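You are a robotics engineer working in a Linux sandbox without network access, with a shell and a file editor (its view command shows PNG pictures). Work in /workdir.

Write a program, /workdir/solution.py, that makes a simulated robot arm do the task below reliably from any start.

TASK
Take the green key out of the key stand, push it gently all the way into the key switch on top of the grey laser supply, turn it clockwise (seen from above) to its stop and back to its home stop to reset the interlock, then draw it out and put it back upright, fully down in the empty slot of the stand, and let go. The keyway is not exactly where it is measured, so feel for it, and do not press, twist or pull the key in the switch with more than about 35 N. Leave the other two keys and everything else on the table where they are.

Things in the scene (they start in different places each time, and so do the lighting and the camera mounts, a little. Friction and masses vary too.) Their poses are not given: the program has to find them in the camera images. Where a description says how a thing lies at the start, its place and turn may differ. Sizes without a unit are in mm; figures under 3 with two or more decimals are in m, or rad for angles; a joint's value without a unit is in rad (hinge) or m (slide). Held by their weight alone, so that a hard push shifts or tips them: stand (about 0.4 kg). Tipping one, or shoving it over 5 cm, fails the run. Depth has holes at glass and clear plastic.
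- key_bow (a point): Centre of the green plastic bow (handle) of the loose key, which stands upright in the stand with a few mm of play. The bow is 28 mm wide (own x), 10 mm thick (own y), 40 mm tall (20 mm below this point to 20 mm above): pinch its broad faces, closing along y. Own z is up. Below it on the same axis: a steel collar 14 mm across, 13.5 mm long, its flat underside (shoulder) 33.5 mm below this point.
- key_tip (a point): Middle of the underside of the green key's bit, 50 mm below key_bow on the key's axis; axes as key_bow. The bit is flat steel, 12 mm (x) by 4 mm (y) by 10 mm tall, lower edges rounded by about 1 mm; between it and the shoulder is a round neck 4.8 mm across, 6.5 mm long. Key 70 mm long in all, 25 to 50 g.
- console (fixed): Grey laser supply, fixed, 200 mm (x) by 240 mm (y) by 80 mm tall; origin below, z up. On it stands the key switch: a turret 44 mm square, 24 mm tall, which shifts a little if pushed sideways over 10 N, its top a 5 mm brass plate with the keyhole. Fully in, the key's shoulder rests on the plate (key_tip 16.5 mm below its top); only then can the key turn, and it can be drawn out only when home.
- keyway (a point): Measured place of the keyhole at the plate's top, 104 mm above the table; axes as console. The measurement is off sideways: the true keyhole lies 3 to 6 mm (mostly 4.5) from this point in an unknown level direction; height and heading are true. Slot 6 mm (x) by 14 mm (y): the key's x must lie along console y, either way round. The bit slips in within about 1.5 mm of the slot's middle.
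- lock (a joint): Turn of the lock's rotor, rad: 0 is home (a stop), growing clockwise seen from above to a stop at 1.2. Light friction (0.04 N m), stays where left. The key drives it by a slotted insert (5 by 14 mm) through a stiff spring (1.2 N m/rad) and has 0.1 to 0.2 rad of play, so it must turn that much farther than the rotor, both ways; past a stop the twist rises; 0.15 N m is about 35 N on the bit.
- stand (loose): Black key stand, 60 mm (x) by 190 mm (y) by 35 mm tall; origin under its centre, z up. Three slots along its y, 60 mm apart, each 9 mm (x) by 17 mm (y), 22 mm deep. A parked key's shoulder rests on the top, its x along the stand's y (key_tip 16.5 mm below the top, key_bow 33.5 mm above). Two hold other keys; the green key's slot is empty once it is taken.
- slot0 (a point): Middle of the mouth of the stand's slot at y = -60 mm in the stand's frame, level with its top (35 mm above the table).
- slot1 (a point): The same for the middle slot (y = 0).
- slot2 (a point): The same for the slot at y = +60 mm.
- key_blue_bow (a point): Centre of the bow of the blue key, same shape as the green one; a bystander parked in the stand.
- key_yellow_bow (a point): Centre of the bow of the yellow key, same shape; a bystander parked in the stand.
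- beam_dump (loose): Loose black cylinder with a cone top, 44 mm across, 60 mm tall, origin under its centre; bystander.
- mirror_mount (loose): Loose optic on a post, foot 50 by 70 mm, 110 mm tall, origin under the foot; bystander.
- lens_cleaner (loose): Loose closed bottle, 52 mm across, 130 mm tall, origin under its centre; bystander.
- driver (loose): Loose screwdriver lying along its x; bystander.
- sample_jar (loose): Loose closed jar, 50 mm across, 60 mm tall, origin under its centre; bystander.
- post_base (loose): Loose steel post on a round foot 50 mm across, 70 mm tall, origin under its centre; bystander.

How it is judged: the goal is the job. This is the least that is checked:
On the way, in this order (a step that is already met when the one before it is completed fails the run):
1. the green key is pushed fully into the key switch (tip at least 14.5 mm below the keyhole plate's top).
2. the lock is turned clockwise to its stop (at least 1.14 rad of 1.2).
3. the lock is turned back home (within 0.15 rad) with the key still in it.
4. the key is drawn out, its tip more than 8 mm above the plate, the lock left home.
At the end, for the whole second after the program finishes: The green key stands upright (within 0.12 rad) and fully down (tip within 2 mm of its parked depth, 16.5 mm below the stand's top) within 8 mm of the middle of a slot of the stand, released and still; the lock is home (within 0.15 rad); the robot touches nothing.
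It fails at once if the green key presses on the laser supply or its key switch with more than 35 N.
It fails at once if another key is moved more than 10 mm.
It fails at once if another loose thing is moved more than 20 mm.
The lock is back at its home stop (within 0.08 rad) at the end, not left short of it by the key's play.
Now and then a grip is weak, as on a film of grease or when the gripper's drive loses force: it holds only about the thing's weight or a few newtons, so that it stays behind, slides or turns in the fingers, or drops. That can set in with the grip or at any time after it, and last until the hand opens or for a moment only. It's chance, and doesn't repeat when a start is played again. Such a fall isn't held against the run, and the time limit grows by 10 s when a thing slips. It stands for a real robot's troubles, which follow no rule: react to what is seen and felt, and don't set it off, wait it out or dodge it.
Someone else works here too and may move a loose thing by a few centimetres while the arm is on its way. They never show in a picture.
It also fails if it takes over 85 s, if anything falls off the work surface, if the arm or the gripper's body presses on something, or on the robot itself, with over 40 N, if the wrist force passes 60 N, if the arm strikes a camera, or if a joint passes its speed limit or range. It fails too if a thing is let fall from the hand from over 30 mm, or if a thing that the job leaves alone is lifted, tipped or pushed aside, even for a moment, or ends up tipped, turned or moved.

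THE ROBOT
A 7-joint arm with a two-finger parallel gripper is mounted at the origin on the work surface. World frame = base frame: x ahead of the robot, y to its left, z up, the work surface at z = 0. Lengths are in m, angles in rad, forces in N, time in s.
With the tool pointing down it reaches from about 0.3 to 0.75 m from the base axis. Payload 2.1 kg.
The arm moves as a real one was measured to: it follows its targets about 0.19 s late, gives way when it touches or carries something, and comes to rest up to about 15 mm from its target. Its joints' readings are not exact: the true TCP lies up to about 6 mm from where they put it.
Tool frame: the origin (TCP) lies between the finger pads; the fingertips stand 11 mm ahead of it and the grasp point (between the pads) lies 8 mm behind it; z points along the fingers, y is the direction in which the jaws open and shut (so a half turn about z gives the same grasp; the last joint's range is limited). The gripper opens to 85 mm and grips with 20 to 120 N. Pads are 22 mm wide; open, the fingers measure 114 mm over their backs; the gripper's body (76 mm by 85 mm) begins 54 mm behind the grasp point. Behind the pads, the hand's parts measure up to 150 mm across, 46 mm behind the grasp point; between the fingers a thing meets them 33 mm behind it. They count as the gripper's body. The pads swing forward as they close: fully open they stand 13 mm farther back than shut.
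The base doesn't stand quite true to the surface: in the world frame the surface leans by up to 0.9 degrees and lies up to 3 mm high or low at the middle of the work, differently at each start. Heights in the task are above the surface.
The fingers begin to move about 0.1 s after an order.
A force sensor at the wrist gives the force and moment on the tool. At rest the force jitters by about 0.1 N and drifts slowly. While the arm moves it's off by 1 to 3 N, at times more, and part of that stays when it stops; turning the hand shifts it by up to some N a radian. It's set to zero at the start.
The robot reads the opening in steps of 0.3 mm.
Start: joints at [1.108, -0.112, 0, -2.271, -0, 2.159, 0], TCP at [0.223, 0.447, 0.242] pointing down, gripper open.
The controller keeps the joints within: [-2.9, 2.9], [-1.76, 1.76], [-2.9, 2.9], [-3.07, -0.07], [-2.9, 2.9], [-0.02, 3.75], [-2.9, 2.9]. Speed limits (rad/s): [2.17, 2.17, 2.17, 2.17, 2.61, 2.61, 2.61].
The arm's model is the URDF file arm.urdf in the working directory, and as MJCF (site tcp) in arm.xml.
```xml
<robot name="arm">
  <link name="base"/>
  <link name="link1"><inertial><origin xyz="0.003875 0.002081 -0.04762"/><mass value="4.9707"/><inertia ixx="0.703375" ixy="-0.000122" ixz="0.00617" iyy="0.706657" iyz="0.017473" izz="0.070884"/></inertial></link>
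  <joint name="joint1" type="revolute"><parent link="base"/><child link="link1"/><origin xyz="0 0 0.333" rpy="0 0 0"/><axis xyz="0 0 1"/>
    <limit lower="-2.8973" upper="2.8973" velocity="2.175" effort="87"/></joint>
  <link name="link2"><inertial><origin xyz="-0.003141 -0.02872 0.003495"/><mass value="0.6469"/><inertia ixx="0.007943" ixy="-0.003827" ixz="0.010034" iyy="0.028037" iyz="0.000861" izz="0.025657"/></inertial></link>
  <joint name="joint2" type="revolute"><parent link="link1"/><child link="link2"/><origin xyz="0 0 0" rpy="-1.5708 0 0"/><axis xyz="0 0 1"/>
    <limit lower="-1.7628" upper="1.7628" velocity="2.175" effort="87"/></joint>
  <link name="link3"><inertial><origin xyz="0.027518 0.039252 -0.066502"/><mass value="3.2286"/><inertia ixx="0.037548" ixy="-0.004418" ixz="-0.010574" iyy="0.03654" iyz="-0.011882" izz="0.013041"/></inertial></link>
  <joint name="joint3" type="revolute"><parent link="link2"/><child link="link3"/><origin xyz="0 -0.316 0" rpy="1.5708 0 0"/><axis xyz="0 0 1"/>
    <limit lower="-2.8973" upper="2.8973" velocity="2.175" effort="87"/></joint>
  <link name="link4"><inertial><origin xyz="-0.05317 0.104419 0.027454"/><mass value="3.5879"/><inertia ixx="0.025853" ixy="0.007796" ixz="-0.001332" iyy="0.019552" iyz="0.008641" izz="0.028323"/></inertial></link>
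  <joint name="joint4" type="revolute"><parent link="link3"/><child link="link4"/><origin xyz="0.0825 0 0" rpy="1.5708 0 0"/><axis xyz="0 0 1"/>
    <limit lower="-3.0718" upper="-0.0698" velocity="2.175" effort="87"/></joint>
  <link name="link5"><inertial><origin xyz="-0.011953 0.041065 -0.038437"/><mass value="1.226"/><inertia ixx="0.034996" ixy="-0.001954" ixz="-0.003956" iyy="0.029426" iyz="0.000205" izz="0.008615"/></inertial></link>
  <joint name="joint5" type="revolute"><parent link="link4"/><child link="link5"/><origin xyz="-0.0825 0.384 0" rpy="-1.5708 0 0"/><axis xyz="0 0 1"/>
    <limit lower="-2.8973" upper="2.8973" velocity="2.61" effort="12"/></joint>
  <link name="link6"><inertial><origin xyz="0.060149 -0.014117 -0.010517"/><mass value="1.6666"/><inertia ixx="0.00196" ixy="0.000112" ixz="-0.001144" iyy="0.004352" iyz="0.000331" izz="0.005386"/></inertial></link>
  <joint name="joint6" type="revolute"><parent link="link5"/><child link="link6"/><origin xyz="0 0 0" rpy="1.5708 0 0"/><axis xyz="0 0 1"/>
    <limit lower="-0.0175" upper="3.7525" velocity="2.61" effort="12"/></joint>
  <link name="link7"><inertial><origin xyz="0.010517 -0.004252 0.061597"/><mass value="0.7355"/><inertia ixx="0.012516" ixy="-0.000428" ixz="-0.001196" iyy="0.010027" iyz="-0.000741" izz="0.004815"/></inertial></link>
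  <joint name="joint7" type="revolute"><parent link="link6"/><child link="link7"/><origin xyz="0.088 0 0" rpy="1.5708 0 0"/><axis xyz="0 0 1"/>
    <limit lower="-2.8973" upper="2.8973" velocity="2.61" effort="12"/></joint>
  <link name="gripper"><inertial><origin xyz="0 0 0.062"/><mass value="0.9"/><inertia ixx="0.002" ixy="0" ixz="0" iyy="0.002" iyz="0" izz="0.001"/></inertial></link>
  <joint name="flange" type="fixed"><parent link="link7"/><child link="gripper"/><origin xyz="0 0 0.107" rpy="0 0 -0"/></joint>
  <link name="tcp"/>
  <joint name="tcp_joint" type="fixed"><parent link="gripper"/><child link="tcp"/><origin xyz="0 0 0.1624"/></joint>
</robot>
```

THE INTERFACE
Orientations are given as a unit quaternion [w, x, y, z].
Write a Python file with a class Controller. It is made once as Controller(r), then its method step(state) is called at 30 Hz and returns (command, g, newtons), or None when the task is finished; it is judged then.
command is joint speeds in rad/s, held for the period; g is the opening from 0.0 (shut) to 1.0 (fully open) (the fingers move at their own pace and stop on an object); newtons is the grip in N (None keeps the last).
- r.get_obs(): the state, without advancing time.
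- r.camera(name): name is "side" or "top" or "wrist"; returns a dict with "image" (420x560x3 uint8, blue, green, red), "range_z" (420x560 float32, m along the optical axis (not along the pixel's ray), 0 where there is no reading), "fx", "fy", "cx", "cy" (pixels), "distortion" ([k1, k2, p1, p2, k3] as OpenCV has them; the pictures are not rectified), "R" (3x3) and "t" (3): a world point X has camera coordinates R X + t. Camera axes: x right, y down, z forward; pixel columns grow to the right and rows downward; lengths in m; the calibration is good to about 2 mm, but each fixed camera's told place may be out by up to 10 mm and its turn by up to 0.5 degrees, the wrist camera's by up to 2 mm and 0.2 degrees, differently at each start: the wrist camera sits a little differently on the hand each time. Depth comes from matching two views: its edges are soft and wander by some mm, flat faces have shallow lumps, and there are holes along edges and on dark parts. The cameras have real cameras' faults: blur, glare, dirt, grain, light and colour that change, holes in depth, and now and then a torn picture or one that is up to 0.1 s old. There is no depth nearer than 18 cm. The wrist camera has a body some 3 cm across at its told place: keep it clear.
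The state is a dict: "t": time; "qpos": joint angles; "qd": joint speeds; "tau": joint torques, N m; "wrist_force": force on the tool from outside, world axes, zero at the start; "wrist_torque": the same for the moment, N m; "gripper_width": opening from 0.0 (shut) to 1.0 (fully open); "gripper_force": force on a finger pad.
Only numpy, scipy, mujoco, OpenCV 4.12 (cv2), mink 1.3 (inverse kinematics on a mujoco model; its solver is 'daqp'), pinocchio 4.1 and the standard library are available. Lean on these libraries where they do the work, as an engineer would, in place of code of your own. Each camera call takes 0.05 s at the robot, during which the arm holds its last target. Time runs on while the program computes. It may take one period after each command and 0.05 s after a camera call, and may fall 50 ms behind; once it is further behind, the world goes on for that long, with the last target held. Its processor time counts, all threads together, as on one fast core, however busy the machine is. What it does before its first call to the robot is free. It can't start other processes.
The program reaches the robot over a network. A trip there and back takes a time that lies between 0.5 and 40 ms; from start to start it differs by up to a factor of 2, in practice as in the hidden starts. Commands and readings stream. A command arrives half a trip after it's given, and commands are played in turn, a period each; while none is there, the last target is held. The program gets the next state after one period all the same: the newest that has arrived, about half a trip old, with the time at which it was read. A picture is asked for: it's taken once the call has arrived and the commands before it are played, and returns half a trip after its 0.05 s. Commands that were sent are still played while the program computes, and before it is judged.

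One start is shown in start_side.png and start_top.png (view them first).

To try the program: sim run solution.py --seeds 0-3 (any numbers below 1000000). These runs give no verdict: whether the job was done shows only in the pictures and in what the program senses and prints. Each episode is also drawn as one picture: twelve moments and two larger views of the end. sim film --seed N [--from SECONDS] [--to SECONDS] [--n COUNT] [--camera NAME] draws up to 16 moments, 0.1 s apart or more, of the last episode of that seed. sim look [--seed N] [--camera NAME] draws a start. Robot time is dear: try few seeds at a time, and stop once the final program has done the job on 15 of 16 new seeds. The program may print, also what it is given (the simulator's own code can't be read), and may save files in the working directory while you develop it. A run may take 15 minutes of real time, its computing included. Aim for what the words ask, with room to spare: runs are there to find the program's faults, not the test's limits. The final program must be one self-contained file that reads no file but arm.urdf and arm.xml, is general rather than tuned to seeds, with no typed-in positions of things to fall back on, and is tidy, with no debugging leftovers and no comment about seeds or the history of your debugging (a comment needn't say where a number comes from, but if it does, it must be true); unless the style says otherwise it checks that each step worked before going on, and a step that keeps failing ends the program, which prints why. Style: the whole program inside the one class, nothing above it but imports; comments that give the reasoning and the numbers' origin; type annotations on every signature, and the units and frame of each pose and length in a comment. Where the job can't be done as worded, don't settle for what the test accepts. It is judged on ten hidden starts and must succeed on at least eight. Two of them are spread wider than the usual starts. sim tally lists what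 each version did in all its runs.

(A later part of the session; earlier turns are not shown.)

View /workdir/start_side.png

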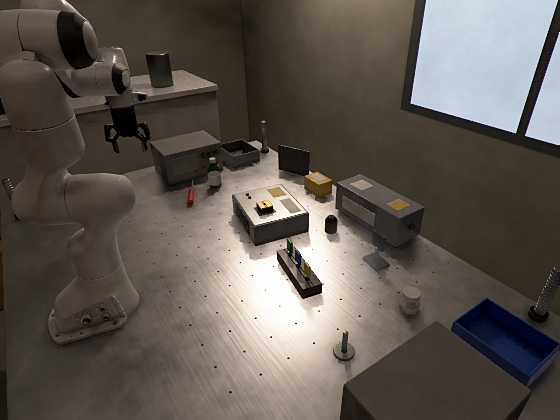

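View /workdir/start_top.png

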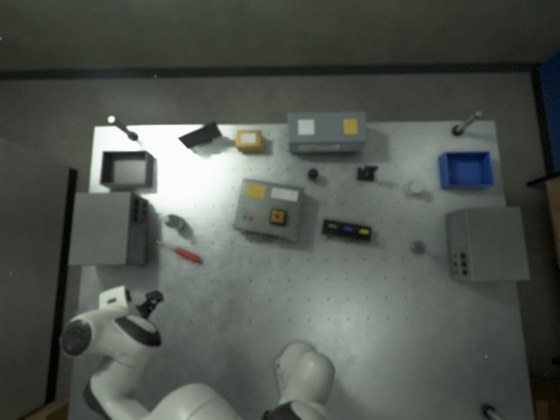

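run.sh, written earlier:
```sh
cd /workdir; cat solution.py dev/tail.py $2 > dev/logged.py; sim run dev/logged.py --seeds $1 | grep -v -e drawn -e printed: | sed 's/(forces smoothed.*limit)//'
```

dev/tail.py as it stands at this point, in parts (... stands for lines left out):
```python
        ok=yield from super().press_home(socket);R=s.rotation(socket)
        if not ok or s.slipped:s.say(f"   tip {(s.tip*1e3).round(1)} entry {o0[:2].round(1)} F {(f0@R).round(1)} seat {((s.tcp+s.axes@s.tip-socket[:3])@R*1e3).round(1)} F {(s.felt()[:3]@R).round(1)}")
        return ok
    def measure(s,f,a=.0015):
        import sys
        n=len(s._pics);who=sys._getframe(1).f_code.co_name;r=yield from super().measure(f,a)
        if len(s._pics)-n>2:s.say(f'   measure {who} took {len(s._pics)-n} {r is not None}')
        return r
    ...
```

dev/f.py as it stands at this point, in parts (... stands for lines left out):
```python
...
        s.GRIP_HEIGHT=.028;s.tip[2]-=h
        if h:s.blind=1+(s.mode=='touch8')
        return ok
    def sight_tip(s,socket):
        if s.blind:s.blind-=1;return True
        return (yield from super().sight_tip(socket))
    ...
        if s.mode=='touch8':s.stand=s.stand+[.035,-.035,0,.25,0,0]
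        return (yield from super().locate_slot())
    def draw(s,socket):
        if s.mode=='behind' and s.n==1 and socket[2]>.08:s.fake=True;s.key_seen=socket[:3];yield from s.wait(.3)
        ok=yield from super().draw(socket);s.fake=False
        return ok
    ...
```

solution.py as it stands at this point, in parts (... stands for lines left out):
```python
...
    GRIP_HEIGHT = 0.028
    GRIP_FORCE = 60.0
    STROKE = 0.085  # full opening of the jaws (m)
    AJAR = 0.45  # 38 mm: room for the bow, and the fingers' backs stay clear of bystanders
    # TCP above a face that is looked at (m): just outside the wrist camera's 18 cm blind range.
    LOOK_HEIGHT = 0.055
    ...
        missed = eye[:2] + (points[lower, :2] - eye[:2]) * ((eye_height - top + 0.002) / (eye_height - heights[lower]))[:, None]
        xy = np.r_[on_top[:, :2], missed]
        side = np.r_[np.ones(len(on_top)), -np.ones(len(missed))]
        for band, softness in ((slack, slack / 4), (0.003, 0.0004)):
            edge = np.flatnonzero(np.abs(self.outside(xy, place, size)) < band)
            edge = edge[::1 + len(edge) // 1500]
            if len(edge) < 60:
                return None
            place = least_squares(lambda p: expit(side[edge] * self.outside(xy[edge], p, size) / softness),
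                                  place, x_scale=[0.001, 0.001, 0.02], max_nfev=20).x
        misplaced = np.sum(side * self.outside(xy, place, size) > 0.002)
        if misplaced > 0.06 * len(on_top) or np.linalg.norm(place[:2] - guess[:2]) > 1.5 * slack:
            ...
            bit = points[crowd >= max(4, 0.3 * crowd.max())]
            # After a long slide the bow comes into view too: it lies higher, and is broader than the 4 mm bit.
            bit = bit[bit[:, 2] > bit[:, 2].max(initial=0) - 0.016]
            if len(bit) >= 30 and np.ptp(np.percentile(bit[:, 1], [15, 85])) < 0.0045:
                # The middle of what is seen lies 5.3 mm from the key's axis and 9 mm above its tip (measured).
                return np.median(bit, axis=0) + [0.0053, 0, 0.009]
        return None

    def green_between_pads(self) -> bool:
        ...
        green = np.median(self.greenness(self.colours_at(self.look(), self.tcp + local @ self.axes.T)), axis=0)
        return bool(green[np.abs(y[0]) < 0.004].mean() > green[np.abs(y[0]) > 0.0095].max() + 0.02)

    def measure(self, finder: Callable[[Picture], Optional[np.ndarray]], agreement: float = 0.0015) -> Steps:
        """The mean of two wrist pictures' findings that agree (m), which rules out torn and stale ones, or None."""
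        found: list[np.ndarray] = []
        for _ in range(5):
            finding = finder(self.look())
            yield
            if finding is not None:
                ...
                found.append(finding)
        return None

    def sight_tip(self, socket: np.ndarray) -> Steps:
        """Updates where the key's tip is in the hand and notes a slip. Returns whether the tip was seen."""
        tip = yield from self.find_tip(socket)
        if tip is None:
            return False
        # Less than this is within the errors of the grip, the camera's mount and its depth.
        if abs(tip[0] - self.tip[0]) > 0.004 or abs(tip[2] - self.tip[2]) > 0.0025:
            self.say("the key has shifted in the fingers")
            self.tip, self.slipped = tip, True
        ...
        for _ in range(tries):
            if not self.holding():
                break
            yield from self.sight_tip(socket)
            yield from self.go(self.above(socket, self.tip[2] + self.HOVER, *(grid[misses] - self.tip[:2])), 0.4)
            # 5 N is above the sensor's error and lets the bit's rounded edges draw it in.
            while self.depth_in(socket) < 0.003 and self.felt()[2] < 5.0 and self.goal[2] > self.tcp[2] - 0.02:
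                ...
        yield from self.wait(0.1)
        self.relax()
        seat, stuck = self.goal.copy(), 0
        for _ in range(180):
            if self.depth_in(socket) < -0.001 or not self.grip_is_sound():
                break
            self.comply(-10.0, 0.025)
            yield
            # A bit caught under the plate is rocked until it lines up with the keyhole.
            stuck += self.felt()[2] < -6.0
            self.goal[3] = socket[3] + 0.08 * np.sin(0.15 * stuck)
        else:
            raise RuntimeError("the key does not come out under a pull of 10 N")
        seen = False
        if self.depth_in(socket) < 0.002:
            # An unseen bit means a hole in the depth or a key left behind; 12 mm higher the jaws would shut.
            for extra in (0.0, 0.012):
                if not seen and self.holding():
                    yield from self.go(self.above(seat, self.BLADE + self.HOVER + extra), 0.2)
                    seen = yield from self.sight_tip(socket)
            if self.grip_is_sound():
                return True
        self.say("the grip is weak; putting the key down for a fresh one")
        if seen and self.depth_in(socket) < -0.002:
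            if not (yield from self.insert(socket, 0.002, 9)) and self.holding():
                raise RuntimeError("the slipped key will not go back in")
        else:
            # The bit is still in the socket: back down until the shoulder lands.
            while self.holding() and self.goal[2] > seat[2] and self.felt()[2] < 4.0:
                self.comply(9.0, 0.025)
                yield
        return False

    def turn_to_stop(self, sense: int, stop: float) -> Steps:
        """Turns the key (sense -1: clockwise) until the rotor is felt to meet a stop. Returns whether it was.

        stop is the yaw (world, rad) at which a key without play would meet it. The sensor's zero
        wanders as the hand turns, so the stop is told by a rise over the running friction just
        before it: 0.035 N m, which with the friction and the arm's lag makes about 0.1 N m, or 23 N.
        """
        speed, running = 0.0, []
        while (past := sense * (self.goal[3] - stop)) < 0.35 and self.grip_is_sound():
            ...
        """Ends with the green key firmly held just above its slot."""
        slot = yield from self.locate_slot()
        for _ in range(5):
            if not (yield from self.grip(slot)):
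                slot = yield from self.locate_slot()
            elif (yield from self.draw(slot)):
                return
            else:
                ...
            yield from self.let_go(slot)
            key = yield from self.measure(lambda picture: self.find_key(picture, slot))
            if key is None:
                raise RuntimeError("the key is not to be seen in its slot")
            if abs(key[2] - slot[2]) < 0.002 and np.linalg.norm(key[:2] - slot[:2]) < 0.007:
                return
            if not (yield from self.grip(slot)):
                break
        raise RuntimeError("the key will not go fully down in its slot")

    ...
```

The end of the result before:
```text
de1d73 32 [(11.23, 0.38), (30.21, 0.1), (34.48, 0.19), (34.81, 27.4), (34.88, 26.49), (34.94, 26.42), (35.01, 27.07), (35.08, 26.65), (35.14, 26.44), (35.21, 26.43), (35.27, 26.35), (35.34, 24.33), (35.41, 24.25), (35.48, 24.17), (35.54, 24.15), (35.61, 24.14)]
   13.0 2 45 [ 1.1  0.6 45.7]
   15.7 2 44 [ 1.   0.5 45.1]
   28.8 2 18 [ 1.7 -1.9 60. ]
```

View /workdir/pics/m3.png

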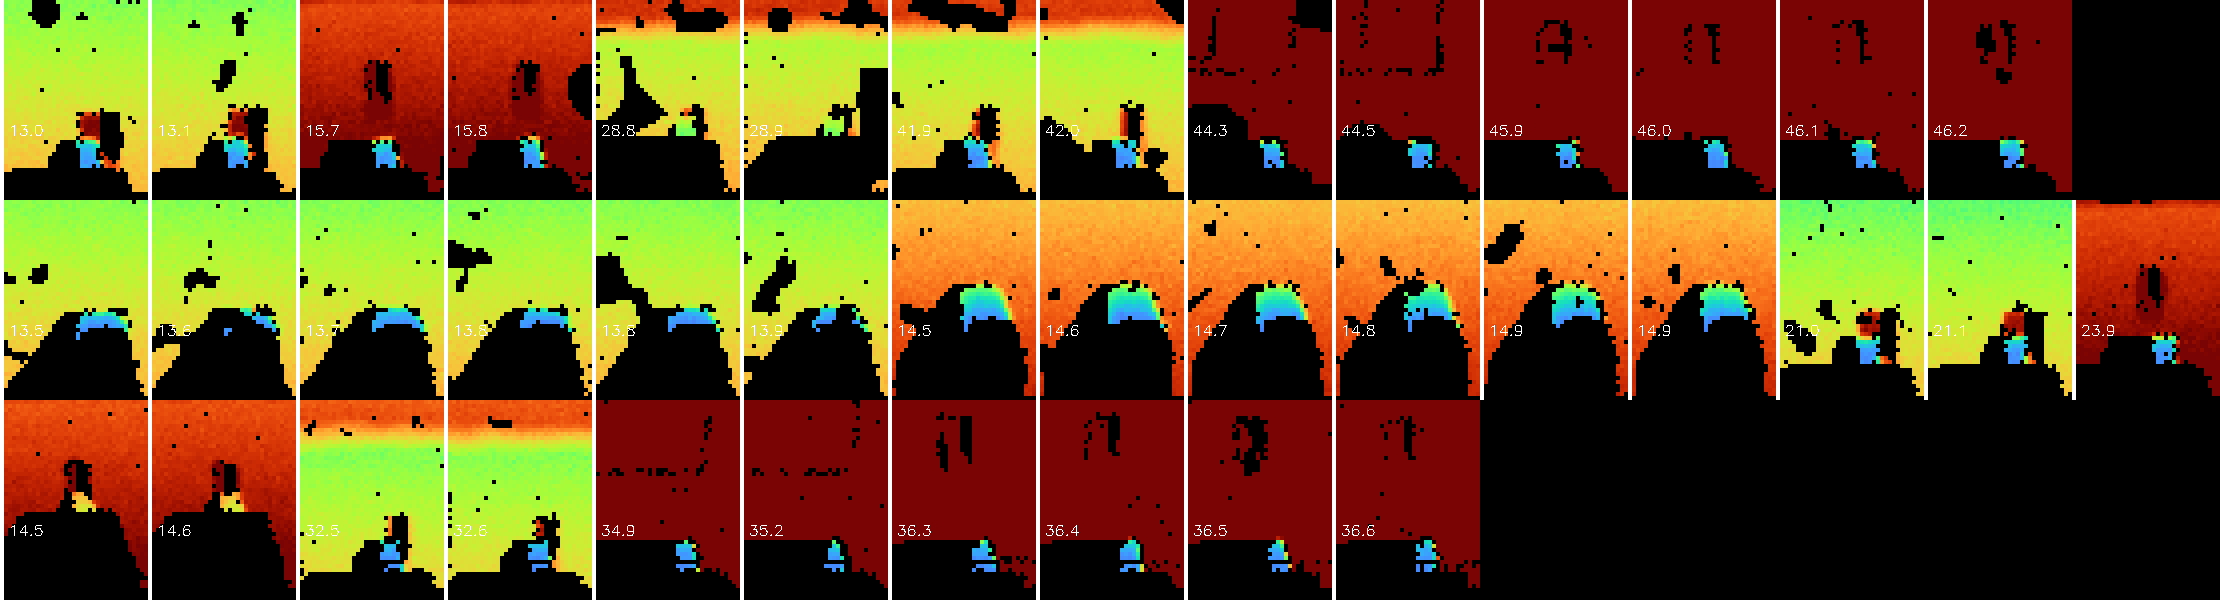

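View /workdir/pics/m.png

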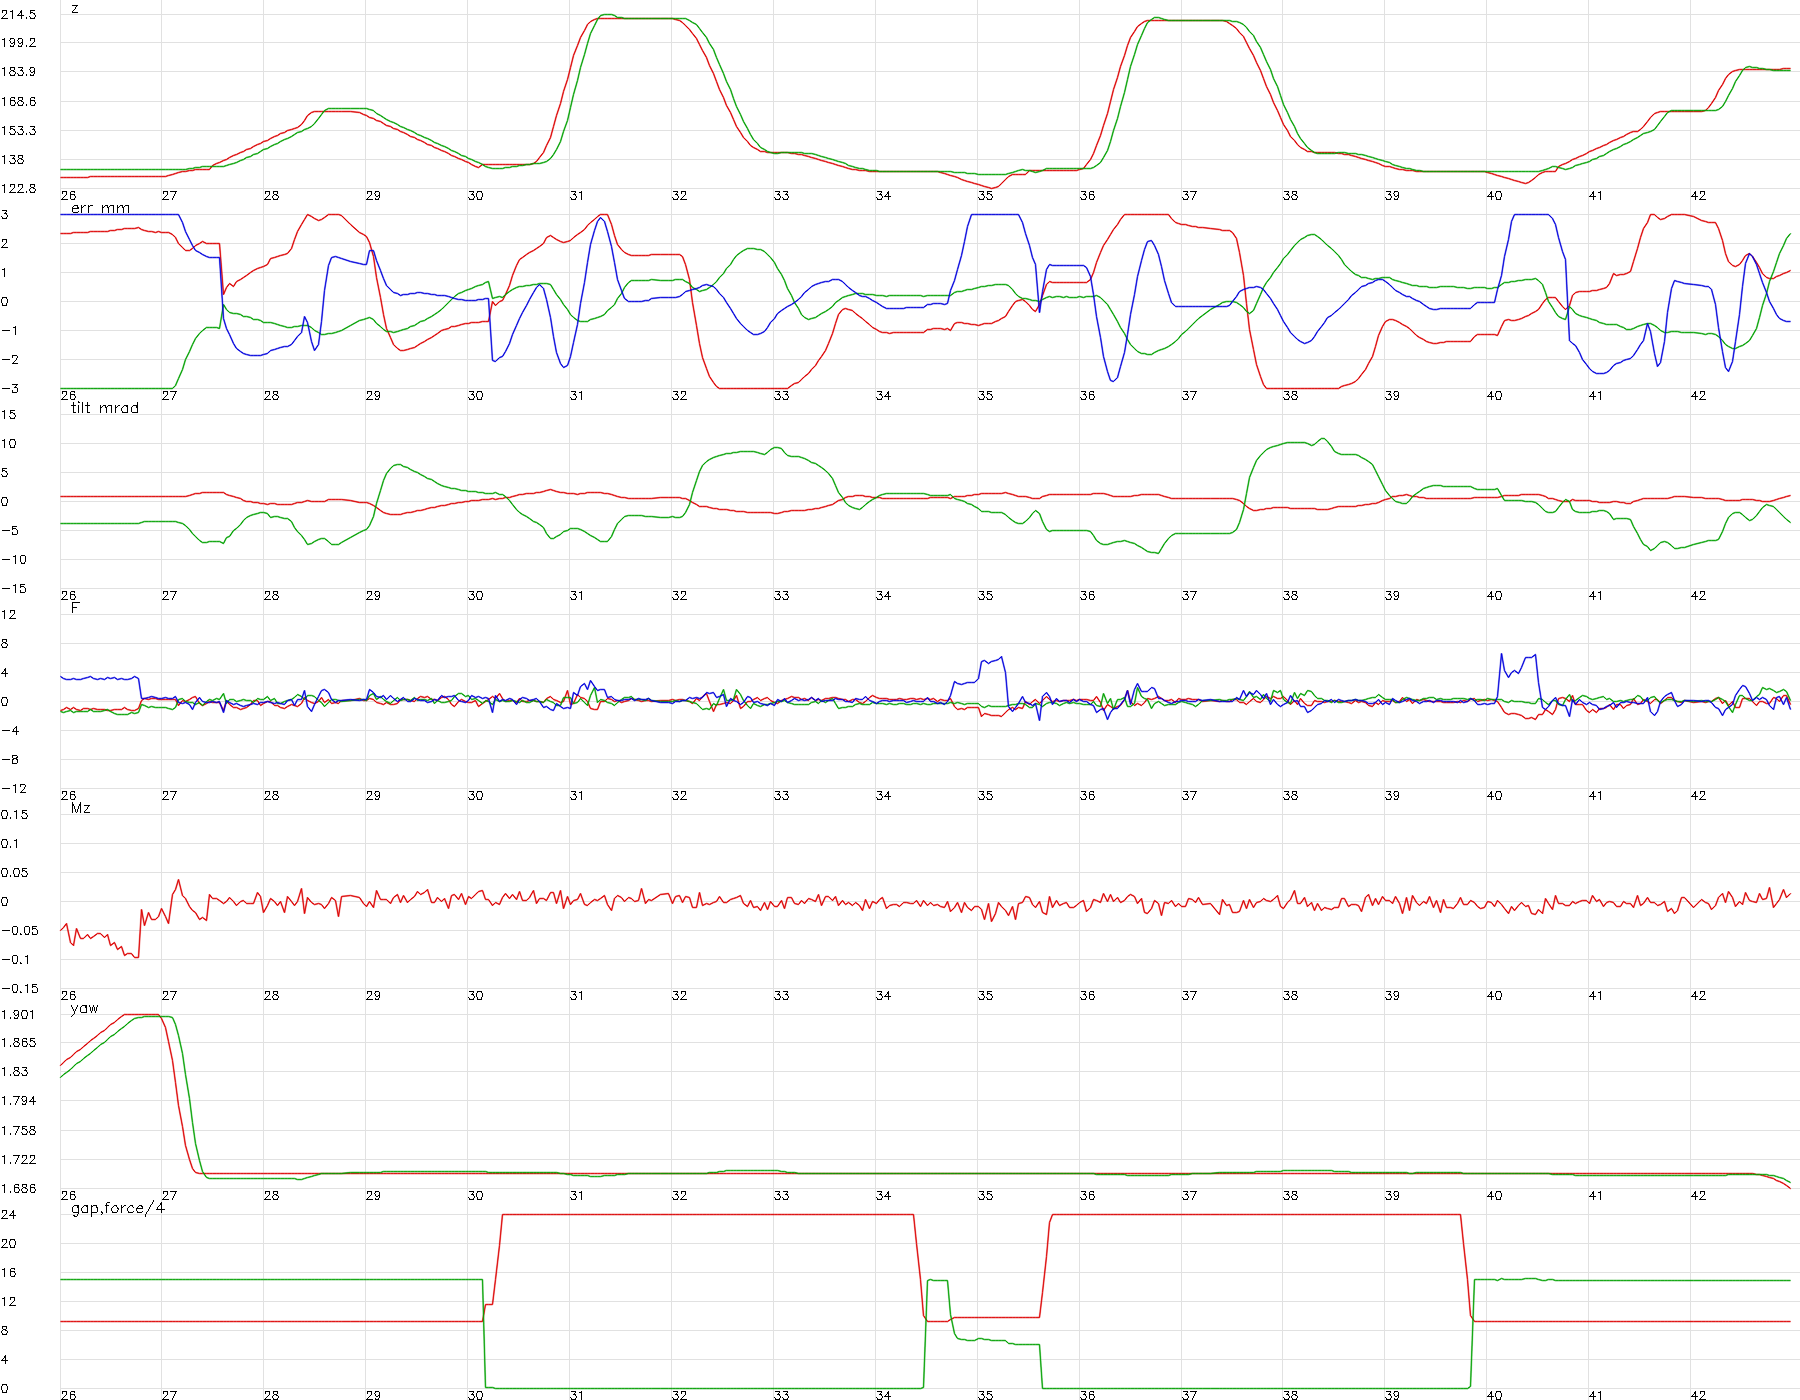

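```bash
cd /workdir; python - <<'E'
import re
s=open('solution.py').read()
def rep(a,b):
    global s
    assert s.count(a)==1,a
    s=s.replace(a,b)
rep('''            if len(bit) >= 30 and np.ptp(np.percentile(bit[:, 1], [15, 85])) < 0.0045:
                # The middle of what is seen lies 5.3 mm from the key's axis and 9 mm above its tip (measured).
                return np.median(bit, axis=0) + [0.0053, 0, 0.009]
''','''            if len(bit) < 30:
                continue
            if np.ptp(np.percentile(bit[:, 1], [15, 85])) > 0.0045:
                self.slipped = True
                break
            # The middle of what is seen lies 5.3 mm from the key's axis and 9 mm above its tip (measured).
            return np.median(bit, axis=0) + [0.0053, 0, 0.009]
''')
rep('''    def sight_tip(self, socket: np.ndarray) -> Steps:
        """Updates where the key's tip is in the hand and notes a slip. Returns whether the tip was seen."""
''','''    def sight_tip(self, socket: np.ndarray, slide: float) -> Steps:
        """Updates where the key's tip is in the hand. Returns whether it was seen.

        A change of more than slide (m) along the fingers is noted as a slip; that reading is good to
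        about 1 mm, or 3 mm with a hole in the depth.
        """
''')
rep('''        # Less than this is within the errors of the grip, the camera's mount and its depth.
        if abs(tip[0] - self.tip[0]) > 0.004 or abs(tip[2] - self.tip[2]) > 0.0025:''','''        # Across the pads, a grip may be off by 3 mm; twice that means that the key has swung.
        if abs(tip[0] - self.tip[0]) > 0.006 or abs(tip[2] - self.tip[2]) > slide:''')
rep("            yield from self.sight_tip(socket)\n","            yield from self.sight_tip(socket, 0.0025)\n")
a=s.index("        for _ in range(180):");b=s.index("    def turn_to_stop")
s=s[:a]+'''        for _ in range(180):
            depth = self.depth_in(socket)
            # From more than 7 mm in, the arm can turn back before the bit is out.
            if depth < -0.001 or (depth > 0.007 and not self.grip_is_sound()):
                break
            self.comply(-10.0, 0.025)
            yield
            # A bit caught under the plate is rocked until it lines up with the keyhole.
            stuck += self.felt()[2] < -6.0
            self.goal[3] = socket[3] + 0.08 * np.sin(0.15 * stuck)
        else:
            raise RuntimeError("the key does not come out under a pull of 10 N")
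        seen = False
        if depth < 0:
            for extra in (0.0, 0.012):  # m; a second, higher look if the bit is not seen
                yield from self.go(self.above(seat, self.BLADE + self.HOVER + extra), 0.2)
                seen = yield from self.sight_tip(socket, 0.0045)
                if seen or not self.grip_is_sound():
                    break
            if self.grip_is_sound():
                return True
        self.say("the grip is weak; putting the key down for a fresh one")
        clear = seen and self.depth_in(socket) < -0.002
        if not clear:
            # The bit should still be in the socket: back down until the shoulder, or else the tip, lands.
            while self.holding() and self.goal[2] > seat[2] and self.felt()[2] < 4.0:
                self.comply(9.0, 0.025)
                yield
            clear = self.holding() and abs(self.depth_in(socket)) < 0.003
            if clear:
                self.relax()
                yield from self.go(self.above(self.goal, self.BLADE + self.HOVER), 0.2)
        if clear and not (yield from self.insert(socket, 0.002, 9)) and self.holding():
            raise RuntimeError("the slipped key will not go back in")
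        return False

'''+s[b:]
rep("AJAR = 0.45  # 38 mm","AJAR = 0.37  # 31 mm")
rep('''    def measure(self, finder: Callable[[Picture], Optional[np.ndarray]], agreement: float = 0.0015) -> Steps:''','''    def measure(self, finder: Callable[..., Optional[np.ndarray]], *hints: Any, agreement: float = 0.0015) -> Steps:''')
rep("finder(self.look())","finder(self.look(), *hints)")
s=re.sub(r"lambda picture: (self\.\w+)\(picture, ([^()]*)\), ([\d.]+)\)",r"\1, \2, agreement=\3)",s)
s=re.sub(r"lambda picture: (self\.\w+)\(picture, ([^()]*)\)\)",r"\1, \2)",s)
rep('''        for band, softness in''','''
        def misfit(trial: np.ndarray, chosen: np.ndarray, blur: float) -> np.ndarray:
            """Near 1 for each chosen point on the wrong side of the outline at trial (x, y, yaw; world)."""
            return expit(side[chosen] * self.outside(xy[chosen], trial, size) / blur)

        for band, softness in''')
rep('''least_squares(lambda p: expit(side[edge] * self.outside(xy[edge], p, size) / softness),
                                  place, x_scale''','''least_squares(misfit, place, args=(edge, softness), x_scale''')
rep('"the key is not to be seen in its slot"','"the key is neither in the hand nor to be seen in its slot"')
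rep('''            if not (yield from self.grip(slot)):
                slot =''','''            if not (yield from self.grip(slot)):
                self.say("no key gripped at its slot; looking for the stand again")
                slot =''')
open('solution.py','w').write(s)
t=open('dev/tail.py').read().replace("def measure(s,f,a=.0015)","def measure(s,f,*a,**k)").replace("measure(f,a)","measure(f,*a,**k)").replace("{who}","{f.__name__}");open('dev/tail.py','w').write(t)
t=open('dev/f.py').read().replace("sight_tip(s,socket)","sight_tip(s,socket,a)").replace("sight_tip(socket)","sight_tip(socket,a)").replace("s.n==1 and socket[2]>.08","(s.n==1 or (s.n==2 and socket[2]>.08))");open('dev/f.py','w').write(t)
E
grep -n lambda solution.py; awk 'length>120' solution.py; sed -n 1,420p solution.py
```

```bash
cd /workdir; echo behind touch8 > dev/modes; rm -rf data/mode_* data/r_*; bash dev/run.sh 38-39 dev/f.py
```

```text
        missed = eye[:2] + (points[lower, :2] - eye[:2]) * ((eye_height - top + 0.002) / (eye_height - heights[lower]))[:, None]
from typing import Any, Callable, Generator, Optional

import cv2
import mink
import mujoco
import numpy as np
from scipy.optimize import least_squares
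from scipy.spatial import KDTree
from scipy.spatial.transform import Rotation
from scipy.special import expit, ndtr


class Controller:
    """Resets the laser interlock with the green key and puts the key back.

    Units are m, rad, s, N and N m, and the frame is the world's, unless a comment says otherwise.
    A "pose" is [x, y, z, yaw, lean_x, lean_y] in the world frame: a position, the heading of the
    downward tool's x axis, and a level rotation vector that then leans the tool.
    A "socket" is the pose of the mouth of the keyhole or of a slot of the stand, with the
    orientation that the tool has when it holds a key in there.
    The job is written as generators: each bare `yield` lets one control period pass.
    """

    Steps = Generator[None, None, Any]
    Picture = dict[str, Any]
    DT = 1 / 30

    # Sizes from the task (m). Footprints are (along the key's x, across); heights are above the table.
    CONSOLE_SIZE, CONSOLE_TOP = (0.240, 0.200), 0.080
    PLATE_SIZE, PLATE_TOP = (0.044, 0.044), 0.104
    STAND_SIZE, STAND_TOP = (0.190, 0.060), 0.035
    SLOTS = (-0.060, 0.0, 0.060)  # along the stand, from its middle
    BOW_SIZE = (0.028, 0.010)
    BOW_TOP = 0.0535  # above the key's shoulder
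    BLADE = 0.0165  # from the shoulder down to the tip
    LOCK_TRAVEL = 1.2  # rad

    # TCP above the shoulder of the held key (m): the fingertips end 3.5 mm above the collar.
    GRIP_HEIGHT = 0.028
    GRIP_FORCE = 60.0
    STROKE = 0.085  # full opening of the jaws (m)
    AJAR = 0.37  # 31 mm: room for the bow, and the fingers' backs stay clear of bystanders
    # TCP above a face that is looked at (m): just outside the wrist camera's 18 cm blind range.
    LOOK_HEIGHT = 0.055
    # Key's tip above a socket before it creeps in (m): a second's run-up at CREEP (m/s).
    HOVER, CREEP = 0.013, 0.012
    # TCP above the table when travelling (m): the key's tip clears the 130 mm bottle.
    TRAVEL_HEIGHT = 0.185

    # Raster of the fixed cameras' height maps: corner (world x, y; m), cell (m), cells. It covers the reach.
    MAP_CORNER, MAP_CELL, MAP_SHAPE = np.array([0.15, -0.65]), 0.005, (150, 260)

    # The arm's servo, fitted to its logged torques: a spring and a damper on each joint, another
    # pair on the TCP (three translations, three turns), dry friction and a mean torque bias.
    JOINT_SPRING = np.diag([40.0, 30, 50, 25, 35, 25, 10])
    JOINT_DAMPER = np.diag([5.0, 7, 5, 5.4, 3, 2, 1.2])
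    TOOL_SPRING = np.diag([400.0, 400, 400, 15, 15, 15])
    TOOL_DAMPER = np.diag([37.0, 37, 37, 2, 2, 2])
    # Joint 1 gets its friction in small motions (1.1 N m in long ones); with more it hunts.
    FRICTION = np.array([0.7, 0.87, 0.26, 0.68, 1.0, 0.71, 0.32])
    BIAS = np.array([0.0, -0.33, -0.15, -0.38, 0.0, -0.28, 0.05])
    DELAY = 3  # periods from a command to the reading that shows it, from the same fit
    MAX_SPEED = 1.8  # rad/s, under the lowest joint limit of 2.17

    def __init__(self, r: Any) -> None:
        self.robot = r
        model = mujoco.MjModel.from_xml_path("arm.xml")
        self.planned = mink.Configuration(model)
        self.actual = mink.Configuration(model)
        self.reach_task = mink.FrameTask("tcp", "site", position_cost=1.0, orientation_cost=0.5)
        # The spare degree of freedom goes to keeping joint 3 near zero, the elbow up.
        self.elbow_task = mink.PostureTask(model, cost=[0, 0, 0.02, 0, 0, 0, 0])
        self.elbow_task.set_target(np.zeros(7))
        self.limits = [mink.ConfigurationLimit(model, min_distance_from_limits=0.08)]
        cv2.setNumThreads(1)

        self.state: dict[str, Any] = {}
        self.job = self.do_job()
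        self.goal = np.zeros(6)  # pose that the TCP is to have now
        self.tcp = np.zeros(3)  # measured TCP position (world, m)
        self.axes = np.eye(3)  # measured tool axes, as columns in the world frame
        self.plan: list[np.ndarray] = []  # the latest planned joint angles
        self.target = np.zeros(7)  # the servo's joint target: the sum of all commands
        self.bias = self.BIAS.copy()
        self.touching = False  # in contact, a position error says nothing about the bias
        self.wrenches: list[np.ndarray] = []  # the latest wrist forces and moments (world axes)
        self.tare = np.zeros(6)
        self.tare_yaw = 0.0  # the tool's heading at the last tare (world, rad)
        self.opening = 1.0
        self.rays: dict[str, np.ndarray] = {}  # each pixel's ray at unit depth (camera frame)
        self.camera_offset = np.zeros(3)  # wrist camera in the tool frame (m)
        self.camera_axes = np.eye(3)  # the tool's axes, as columns in the wrist camera's frame
        self.key_seen = np.zeros(3)  # the key's shoulder when last seen standing (world, m)
        self.tip = np.zeros(3)  # the held key's tip in the tool frame (m)
        self.held_gap = 0.0  # between the pads just after gripping (m)
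        self.slipped = False  # the key has moved in the fingers since it was gripped
        self.stand = np.zeros(6)  # pose of the stand's top when last seen
        self.slot: Optional[float] = None  # the green key's slot, as one of SLOTS

    # ---------------------------------------------------------------- servo

    def step(self, state: dict[str, Any]) -> Optional[tuple[np.ndarray, float, float]]:
        self.state = state
        self.actual.update(state["qpos"])
        frame = self.actual.get_transform_frame_to_world("tcp", "site")
        self.tcp, self.axes = frame.translation(), frame.rotation().as_matrix()
        self.wrenches = self.wrenches[-29:] + [np.r_[state["wrist_force"], state["wrist_torque"]]]
        if not self.plan:
            self.target = np.array(state["qpos"])
            self.planned.update(self.target)
            self.plan = [self.target] * (self.DELAY + 1)
            self.goal = np.r_[self.tcp, np.arctan2(self.axes[1, 0], self.axes[0, 0]), 0, 0]
        try:
            next(self.job)
        except StopIteration:
            return None
        except RuntimeError as reason:
            self.say(f"giving up: {reason}")
            return None
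        return self.track_goal(), self.opening, self.GRIP_FORCE

    def track_goal(self) -> np.ndarray:
        """Joint speeds (rad/s) that bring the TCP to self.goal.

        Dry friction stops the soft servo several mm short, more than the keyhole allows, so its
        target is led by the stretch at which its springs make up for friction, damping and bias.
        """
        self.reach_task.set_target(mink.SE3.from_rotation_and_translation(
            mink.SO3.from_matrix(self.rotation(self.goal)), self.goal[:3]))
        for _ in range(2):
            change = mink.solve_ik(self.planned, [self.reach_task, self.elbow_task], 1.0, "daqp",
                                   damping=1e-5, limits=self.limits)
            self.planned.integrate_inplace(change, 1.0)
        self.plan = self.plan[1:] + [self.planned.q]
        speed = (self.plan[-1] - self.plan[-2]) / self.DT
        acceleration = (self.plan[-1] - 2 * self.plan[-2] + self.plan[-3]) / self.DT ** 2
        error = self.plan[0] - self.state["qpos"]
        jacobian = self.actual.get_frame_jacobian("tcp", "site")
        spring = self.JOINT_SPRING + jacobian.T @ self.TOOL_SPRING @ jacobian
        damper = self.JOINT_DAMPER + jacobian.T @ self.TOOL_DAMPER @ jacobian
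        pull = spring @ error
        # Friction is made up for in the direction in which a joint is meant to go or is being pulled.
        # With these gains a steady creep is on its line to about 0.5 mm after a second.
        urge = speed / 0.003
        if not self.touching:
            urge += error / 0.0014 + 4 * pull / self.FRICTION
            if np.abs(speed).max() < 0.15:
                self.bias += 1.7 * np.clip(pull, -0.5, 0.5) * self.DT
                self.bias = np.clip(self.bias, self.BIAS - 0.9, self.BIAS + 0.9)
        torque = (self.FRICTION * np.tanh(urge) + damper @ speed + self.bias
                  + self.actual.get_inertia_matrix() @ acceleration)
        command = (self.plan[-1] + np.linalg.solve(spring, torque) - self.target) / self.DT
        command /= max(1.0, np.abs(command).max() / self.MAX_SPEED)
        self.target = self.target + command * self.DT
        return command

    def say(self, text: str) -> None:
        print(f"{self.state['t']:5.1f} s: {text}")

    @staticmethod
    def rotation(pose: np.ndarray) -> np.ndarray:
        """The tool's axes at a pose, as columns in the world frame."""
        return (Rotation.from_rotvec([*pose[4:], 0]) * Rotation.from_euler("xz", [np.pi, pose[3]])).as_matrix()

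    def above(self, pose: np.ndarray, height: float, x: float = 0.0, y: float = 0.0) -> np.ndarray:
        """The pose moved back along its tool axis by height, and along its tool x and y (m)."""
        return pose + np.r_[self.rotation(pose) @ [x, y, -height], 0, 0, 0]

    def height_over(self, pose: np.ndarray) -> float:
        """How far the TCP stands back from a pose, along that pose's tool axis (m)."""
        return float((pose[:3] - self.tcp) @ self.rotation(pose)[:, 2])

    def felt(self, periods: int = 3) -> np.ndarray:
        """Mean force and moment on the tool since the last tare (world axes)."""
        return np.mean(self.wrenches[-periods:], axis=0) - self.tare

    def gap(self) -> float:
        """Distance between the pads (m)."""
        return self.state["gripper_width"] * self.STROKE

    # ---------------------------------------------------------------- free motion

    def wait(self, seconds: float) -> Steps:
        for _ in range(round(seconds / self.DT)):
            yield

    def move(self, pose: np.ndarray, force_limit: float = 20.0, pace: float = 1.0) -> Steps:
        """Moves straight to a pose with least jerk. Stops and returns False on meeting force_limit."""
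        start, way = self.goal.copy(), pose - self.goal
        # At full pace the peaks stay under about 0.8 m/s^2, 0.6 m/s and 1.3 rad/s.
        length, turn = np.linalg.norm(way[:3]), np.linalg.norm(way[3:])
        seconds = max(0.2, 2.7 * np.sqrt(length), 3.2 * length, 1.5 * turn, np.sqrt(turn)) / pace
        for s in np.linspace(0, 1, round(seconds / self.DT) + 1)[1:]:
            self.goal = start + way * s ** 3 * (10 - 15 * s + 6 * s * s)
            yield
            if np.linalg.norm(self.felt()[:3]) > force_limit:
                self.relax()
                return False
        return True

    def relax(self) -> None:
        """Takes the strain off by making the place where the TCP is its goal."""
        self.goal = np.r_[self.tcp, self.goal[3:]]

    def go(self, pose: np.ndarray, rest: float = 0.0) -> Steps:
        """Moves through free space; after a rest (s) there, the force sensor is tared."""
        self.touching = False
        if not (yield from self.move(pose)):
            raise RuntimeError("the hand met something on its way")
        if rest:
            yield from self.wait(rest)
            self.tare, self.tare_yaw = np.mean(self.wrenches[-4:], axis=0), self.goal[3]

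    def set_jaws(self, opening: float) -> Steps:
        """Orders an opening (0 to 1) and waits until the fingers have stopped."""
        self.opening = opening
        gaps = []
        while len(gaps) < 9 or (np.ptp(gaps[-4:]) > 0.0004 and len(gaps) < 60):
            gaps.append(self.gap())
            yield

    # ---------------------------------------------------------------- vision

    def look(self, name: str = "wrist") -> Picture:
        """A picture with "eye", the camera's place, and the "points" of its valid depth (world, m)."""
        picture = dict(self.robot.camera(name))
        picture["K"] = np.array([[picture["fx"], 0, picture["cx"]], [0, picture["fy"], picture["cy"]], [0, 0, 1]])
        depth = picture["range_z"]
        if name not in self.rays:
            pixels = np.indices(depth.shape, dtype=float)[::-1].reshape(2, -1).T
            ideal = cv2.undistortPoints(pixels[:, None].copy(), picture["K"], np.array(picture["distortion"]))
            self.rays[name] = np.c_[ideal[:, 0], np.ones(depth.size)]
        valid = np.flatnonzero(depth)
        picture["eye"] = -picture["t"] @ picture["R"]
        picture["points"] = (self.rays[name][valid] * depth.reshape(-1, 1)[valid]) @ picture["R"] + picture["eye"]
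        return picture

    @staticmethod
    def colours_at(picture: Picture, points: np.ndarray) -> np.ndarray:
        """The picture's colours at a two-dimensional grid of points (world, m), without hot pixels."""
        pixels, _ = cv2.projectPoints(points.reshape(-1, 3), cv2.Rodrigues(picture["R"])[0], picture["t"],
                                      picture["K"], np.array(picture["distortion"]))
        image = cv2.medianBlur(picture["image"], 3).astype(np.float32)
        return cv2.remap(image, pixels.reshape(*points.shape[:2], 2).astype(np.float32), None, cv2.INTER_LINEAR)

    @staticmethod
    def greenness(colours: np.ndarray) -> np.ndarray:
        """Green's lead over red and blue as a share of brightness; the added 12 levels mute dark grain."""
        blue, green, red = np.moveaxis(colours.astype(np.float32), -1, 0)
        return (green - np.maximum(blue, red)) / (green + 12)

    @staticmethod
    def fit_table(points: np.ndarray) -> np.ndarray:
        """The table as (a, b, c) of z = a x + b y + c (world, m)."""
        # The told errors of table and cameras together keep it within 30 mm of z = 0.
        points = points[np.abs(points[:, 2]) < 0.03][::7]
        if len(points) < 200:
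            raise RuntimeError("the table is not to be seen")
        terms = np.c_[points[:, :2], np.ones(len(points))]
        table = np.array([0, 0, np.median(points[:, 2])])
        for band in (0.015, 0.010, 0.006, 0.004):
            close = np.abs(points[:, 2] - terms @ table) < band
            table = np.linalg.lstsq(terms[close], points[close, 2], rcond=None)[0]
        return table

    @staticmethod
    def heights(points: np.ndarray, table: np.ndarray) -> np.ndarray:
        """Heights of world points above the table (m)."""
        return points[..., 2] - points[..., :2] @ table[:2] - table[2]

    @staticmethod
    def outside(xy: np.ndarray, place: np.ndarray, size: tuple[float, float]) -> np.ndarray:
        """How far points lie outside a rectangle at place = (x, y, yaw); negative inside (world, m)."""
        cos, sin = np.cos(place[2]), np.sin(place[2])
        x, y = xy[..., 0] - place[0], xy[..., 1] - place[1]
        return np.maximum(np.abs(x * cos + y * sin) - size[0] / 2, np.abs(y * cos - x * sin) - size[1] / 2)

    def height_map(self, picture: Picture) -> np.ndarray:
        """Greatest height above the table in each cell of the raster (m), NaN where nothing is seen."""
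        cells = np.floor((picture["points"][:, :2] - self.MAP_CORNER) / self.MAP_CELL).astype(int)
        within = np.all((cells >= 0) & (cells < self.MAP_SHAPE), axis=1)
        points = picture["points"][within]
        raster = np.full(self.MAP_SHAPE, np.nan)
        np.fmax.at(raster, tuple(cells[within].T), self.heights(points, self.fit_table(points)))
        return raster

    def find_block(self, maps: list[np.ndarray], size: tuple[float, float], top: float,
                   tallest: float) -> Optional[np.ndarray]:
        """Rough pose of the top of a free-standing block whose fittings reach up to tallest (m above the table)."""
        # Each camera votes for or against each cell that it sees; shape, unlike colour, is blind to the light.
        seen = np.maximum(sum(np.isfinite(m) for m in maps), 1)
        block = sum(2.0 * ((m > top - 0.014) & (m < tallest + 0.012)) - np.isfinite(m) for m in maps) / seen
        # Anything raised just around the outline counts against it, so part of a larger thing does not match.
        raised = sum(-2.0 * (m > top / 2) for m in maps) / seen
        half = int(np.hypot(*size) / 2 / self.MAP_CELL) + 8
        grid = np.moveaxis(np.mgrid[-half:half + 1, -half:half + 1], 0, -1) * self.MAP_CELL
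        candidates = []
        for yaw in np.arange(0, np.pi, 0.07):
            distance = self.outside(grid, np.array([0, 0, yaw]), size)
            score = sum(cv2.filter2D(votes.astype(np.float32), -1, mask / mask.sum(), borderType=cv2.BORDER_CONSTANT)
                        for votes, mask in ((block, distance < 0), (raised, np.abs(distance - 0.018) < 0.01)))
            candidates.append((score.max(), yaw, np.unravel_index(score.argmax(), score.shape)))
        score, yaw, cell = max(candidates)
        if score < 0.3:  # a true match scores 0.55 to 0.9
            return None
        xy = self.MAP_CORNER + (np.array(cell) + 0.5) * self.MAP_CELL
        return np.r_[xy, top, self.handy_yaw(xy, yaw), 0, 0]

    @staticmethod
    def handy_yaw(xy: np.ndarray, yaw: float) -> float:
        """Of the headings half a turn apart, that which leaves joint 7 room to turn the key at xy (world, m)."""
        # Pointing down, joint 7 is the bearing less the yaw; this keeps it between -2.6 and 0.55.
        greatest = np.arctan2(xy[1], xy[0]) + 2.6
        return greatest - (greatest - yaw) % np.pi

    def fit_top(self, picture: Picture, guess: np.ndarray, size: tuple[float, float], top: float,
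                slack: float) -> Optional[np.ndarray]:
        """Pose of a level rectangular face, top above the table, within slack of the guessed pose (m)."""
        table = self.fit_table(picture["points"])
        place = guess[[0, 1, 3]]
        points = picture["points"]
        heights, eye = self.heights(points, table), picture["eye"]
        on_top = points[np.abs(heights - top) < 0.004]
        on_top = on_top[self.outside(on_top, place, size) < slack]
        if len(on_top) < 60:
            return None
        # A ray that ends lower down has passed the face's level outside the face.
        lower, eye_height = heights < top - 0.004, self.heights(eye, table)
        missed = eye[:2] + (points[lower, :2] - eye[:2]) * ((eye_height - top + 0.002) / (eye_height - heights[lower]))[:, None]
        xy = np.r_[on_top[:, :2], missed]
        side = np.r_[np.ones(len(on_top)), -np.ones(len(missed))]

        def misfit(trial: np.ndarray, chosen: np.ndarray, blur: float) -> np.ndarray:
            """Near 1 for each chosen point on the wrong side of the outline at trial (x, y, yaw; world)."""
            return expit(side[chosen] * self.outside(xy[chosen], trial, size) / blur)

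        for band, softness in ((slack, slack / 4), (0.003, 0.0004)):
            edge = np.flatnonzero(np.abs(self.outside(xy, place, size)) < band)
            edge = edge[::1 + len(edge) // 1500]
            if len(edge) < 60:
                return None
            place = least_squares(misfit, place, args=(edge, softness), x_scale=[0.001, 0.001, 0.02], max_nfev=20).x
        misplaced = np.sum(side * self.outside(xy, place, size) > 0.002)
        if misplaced > 0.06 * len(on_top) or np.linalg.norm(place[:2] - guess[:2]) > 1.5 * slack:
            return None
        z = np.median(self.heights(on_top, table)) + place[:2] @ table[:2] + table[2]
        return np.r_[place[:2], z, place[2], table[1], -table[0]]

    def find_keyhole(self, picture: Picture, guess: np.ndarray) -> Optional[np.ndarray]:
        """The keyhole's socket: the plate from depth, then the dark slot on it from the colour picture."""
        plate = self.fit_top(picture, guess, self.PLATE_SIZE, self.PLATE_TOP, 0.008)
        if plate is None:
            return None
        plate[3] = guess[3]
        x, y = np.mgrid[-14:14.1:0.7, -10.5:10.6:0.7]  # on the plate, along the tool's axes (mm)
        red = self.colours_at(picture, plate[:3] + np.dstack([x, y]) @ self.rotation(plate)[:, :2].T / 1000)[..., 2]
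        red /= max(np.median(red), 1.0)

        def misfit(p: np.ndarray) -> np.ndarray:
            """A blurred 14 by 6 mm slot at (x0, y0) on unevenly lit brass."""
            x0, y0, blur, darkness, level, slope_x, slope_y = p
            slot = ((ndtr((x - x0 + 7) / blur) - ndtr((x - x0 - 7) / blur))
                    * (ndtr((y - y0 + 3) / blur) - ndtr((y - y0 - 3) / blur)))
            return ((level + slope_x * x + slope_y * y) * (1 - darkness * slot) - red).ravel()

        x0, y0, _, darkness, *_ = least_squares(misfit, [0, 0, 1.2, 0.7, 1, 0, 0], max_nfev=20).x
        if darkness < 0.2 or np.hypot(x0, y0) > 6:
            return plate  # washed out by glare: feeling starts from the plate's middle
        return self.above(plate, 0, x0 / 1000, y0 / 1000)

    def find_switch(self, picture: Picture, console: np.ndarray) -> Optional[np.ndarray]:
        """Rough socket of the keyhole, with the exact heading that the console's long edges give."""
        console = self.fit_top(picture, console, self.CONSOLE_SIZE, self.CONSOLE_TOP, 0.03)
        if console is None:
            return None
        points = picture["points"]
        rise = (console[:3] - points) @ self.rotation(console)[:, 2]
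        plate = points[(np.abs(rise - self.PLATE_TOP + self.CONSOLE_TOP) < 0.004)
                       & (self.outside(points, console[[0, 1, 3]], self.CONSOLE_SIZE) < 0)]
        return np.r_[np.median(plate, axis=0), console[3:]] if len(plate) > 200 else None

    def find_stand(self, picture: Picture, yaw: float) -> Optional[np.ndarray]:
        """Pose of the stand's top, wherever in view it has been put, headed within a quarter turn of yaw."""
        rough = self.find_block([self.height_map(picture)], self.STAND_SIZE, self.STAND_TOP,
                                self.STAND_TOP + self.BOW_TOP)
        if rough is None:
            return None
        rough[3] += np.pi * np.round((yaw - rough[3]) / np.pi)
        return self.fit_top(picture, rough, self.STAND_SIZE, self.STAND_TOP, 0.012)

    def find_slot(self, picture: Picture) -> Optional[np.ndarray]:
        """Socket of the green key's slot from the stand's edges near it; the overview's heading is kept."""
        stand = self.fit_top(picture, self.stand, self.STAND_SIZE, self.STAND_TOP, 0.008)
        return None if stand is None else np.r_[self.above(stand, 0, self.slot)[:3], self.stand[3], stand[4:]]

    def find_key(self, picture: Picture, socket: np.ndarray) -> Optional[np.ndarray]:
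        """Pose of the shoulder of the key that stands in a socket, fully down or not, from its bow's top."""
        local = (picture["points"] - socket[:3]) @ self.rotation(socket)
        near = (np.hypot(local[:, 0], local[:, 1]) < 0.02) & (np.abs(local[:, 2] + self.BOW_TOP + 0.007) < 0.012)
        if near.sum() < 60:
            return None
        top = np.median(self.heights(picture["points"][near], self.fit_table(picture["points"])))
        bow = self.fit_top(picture, socket, self.BOW_SIZE, top, 0.008)
        # Seen aslant, the rounded bow measures about 1 mm nearer the camera than from straight above.
        return None if bow is None else self.above(bow, -self.BOW_TOP, 0.001)

    def find_green(self, picture: Picture) -> Optional[np.ndarray]:
        """[distance of the green key along the stand] (m). Comparing the three bows cancels the light's tint."""
        patch = np.dstack(np.mgrid[-10:11, -3:4]) / 1000 @ self.rotation(self.stand)[:, :2].T
        tops = [self.above(self.stand, self.BOW_TOP, x)[:3] for x in self.SLOTS]
        scores = [np.median(self.greenness(self.colours_at(picture, top + patch))) for top in tops]
        return np.array([self.SLOTS[np.argmax(scores)]]) if np.diff(np.sort(scores))[-1] > 0.06 else None

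    def find_tip(self, socket: np.ndarray) -> Steps:
        """Returns the held key's tip in the tool frame (m) while it hangs over a socket, or None.

        Only the bit reaches out of the camera's blind range. Seeing it with the camera that saw
        the socket cancels the error of that camera's mount.
        """
        floor = min(self.height_over(socket) - 0.004, 0.085)
```

```text
seed 38: ran (55.94 s, 0.96 s of it while the program computed)
  peaks : {'wrist_N': 6.93, 'joint_speed': 0.63}
    MODE behind
     13.5 s: the grip is weak; putting the key down for a fresh one
     20.9 s: key taken from the stand
     27.1 s: key 17.0 mm deep in the switch
     30.6 s: far stop felt with the key at 1.40 rad
     34.8 s: home stop felt with the key at -0.23 rad
     37.1 s: the grip is weak; putting the key down for a fresh one
     54.6 s: done: the key stands in its slot again
    log 8e53e6 weak []
seed 39: ran (49.33 s, 0.99 s of it while the program computed)
  peaks : {'wrist_N': 10.7, 'joint_speed': 0.66}
    MODE touch8
      8.4 s:    stand moved [-0.037  0.033  0.001 -0.268]
     12.5 s: key taken from the stand
     19.8 s:    tip [ 0.   0.  44.6] entry [-0.4  0.4] F [-0.1  0.2  0.2] seat [0.4 1.  9.2] F [-0.5 -0.4 -7.4]
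     19.8 s: the key stopped 9.2 mm in; feeling further
     20.6 s: the key has shifted in the fingers
     23.7 s:    tip [ 0.6 -1.1 55. ] entry [-2.  -0.2] F [-0.2 -0.2 -0.7] seat [-0.7  0.1 19.4] F [ 0.8 -1.5 -5.2]
     23.7 s: key 19.4 mm deep in the switch
     23.7 s: the grip is weak; gripping the key afresh in the switch
     32.1 s: far stop felt with the key at 1.41 rad
     36.3 s: home stop felt with the key at -0.24 rad
     42.3 s:    stand moved [-0.035  0.035 -0.    -0.252]
     47.9 s: done: the key stands in its slot again
    log e54af0 weak []
2 run
```

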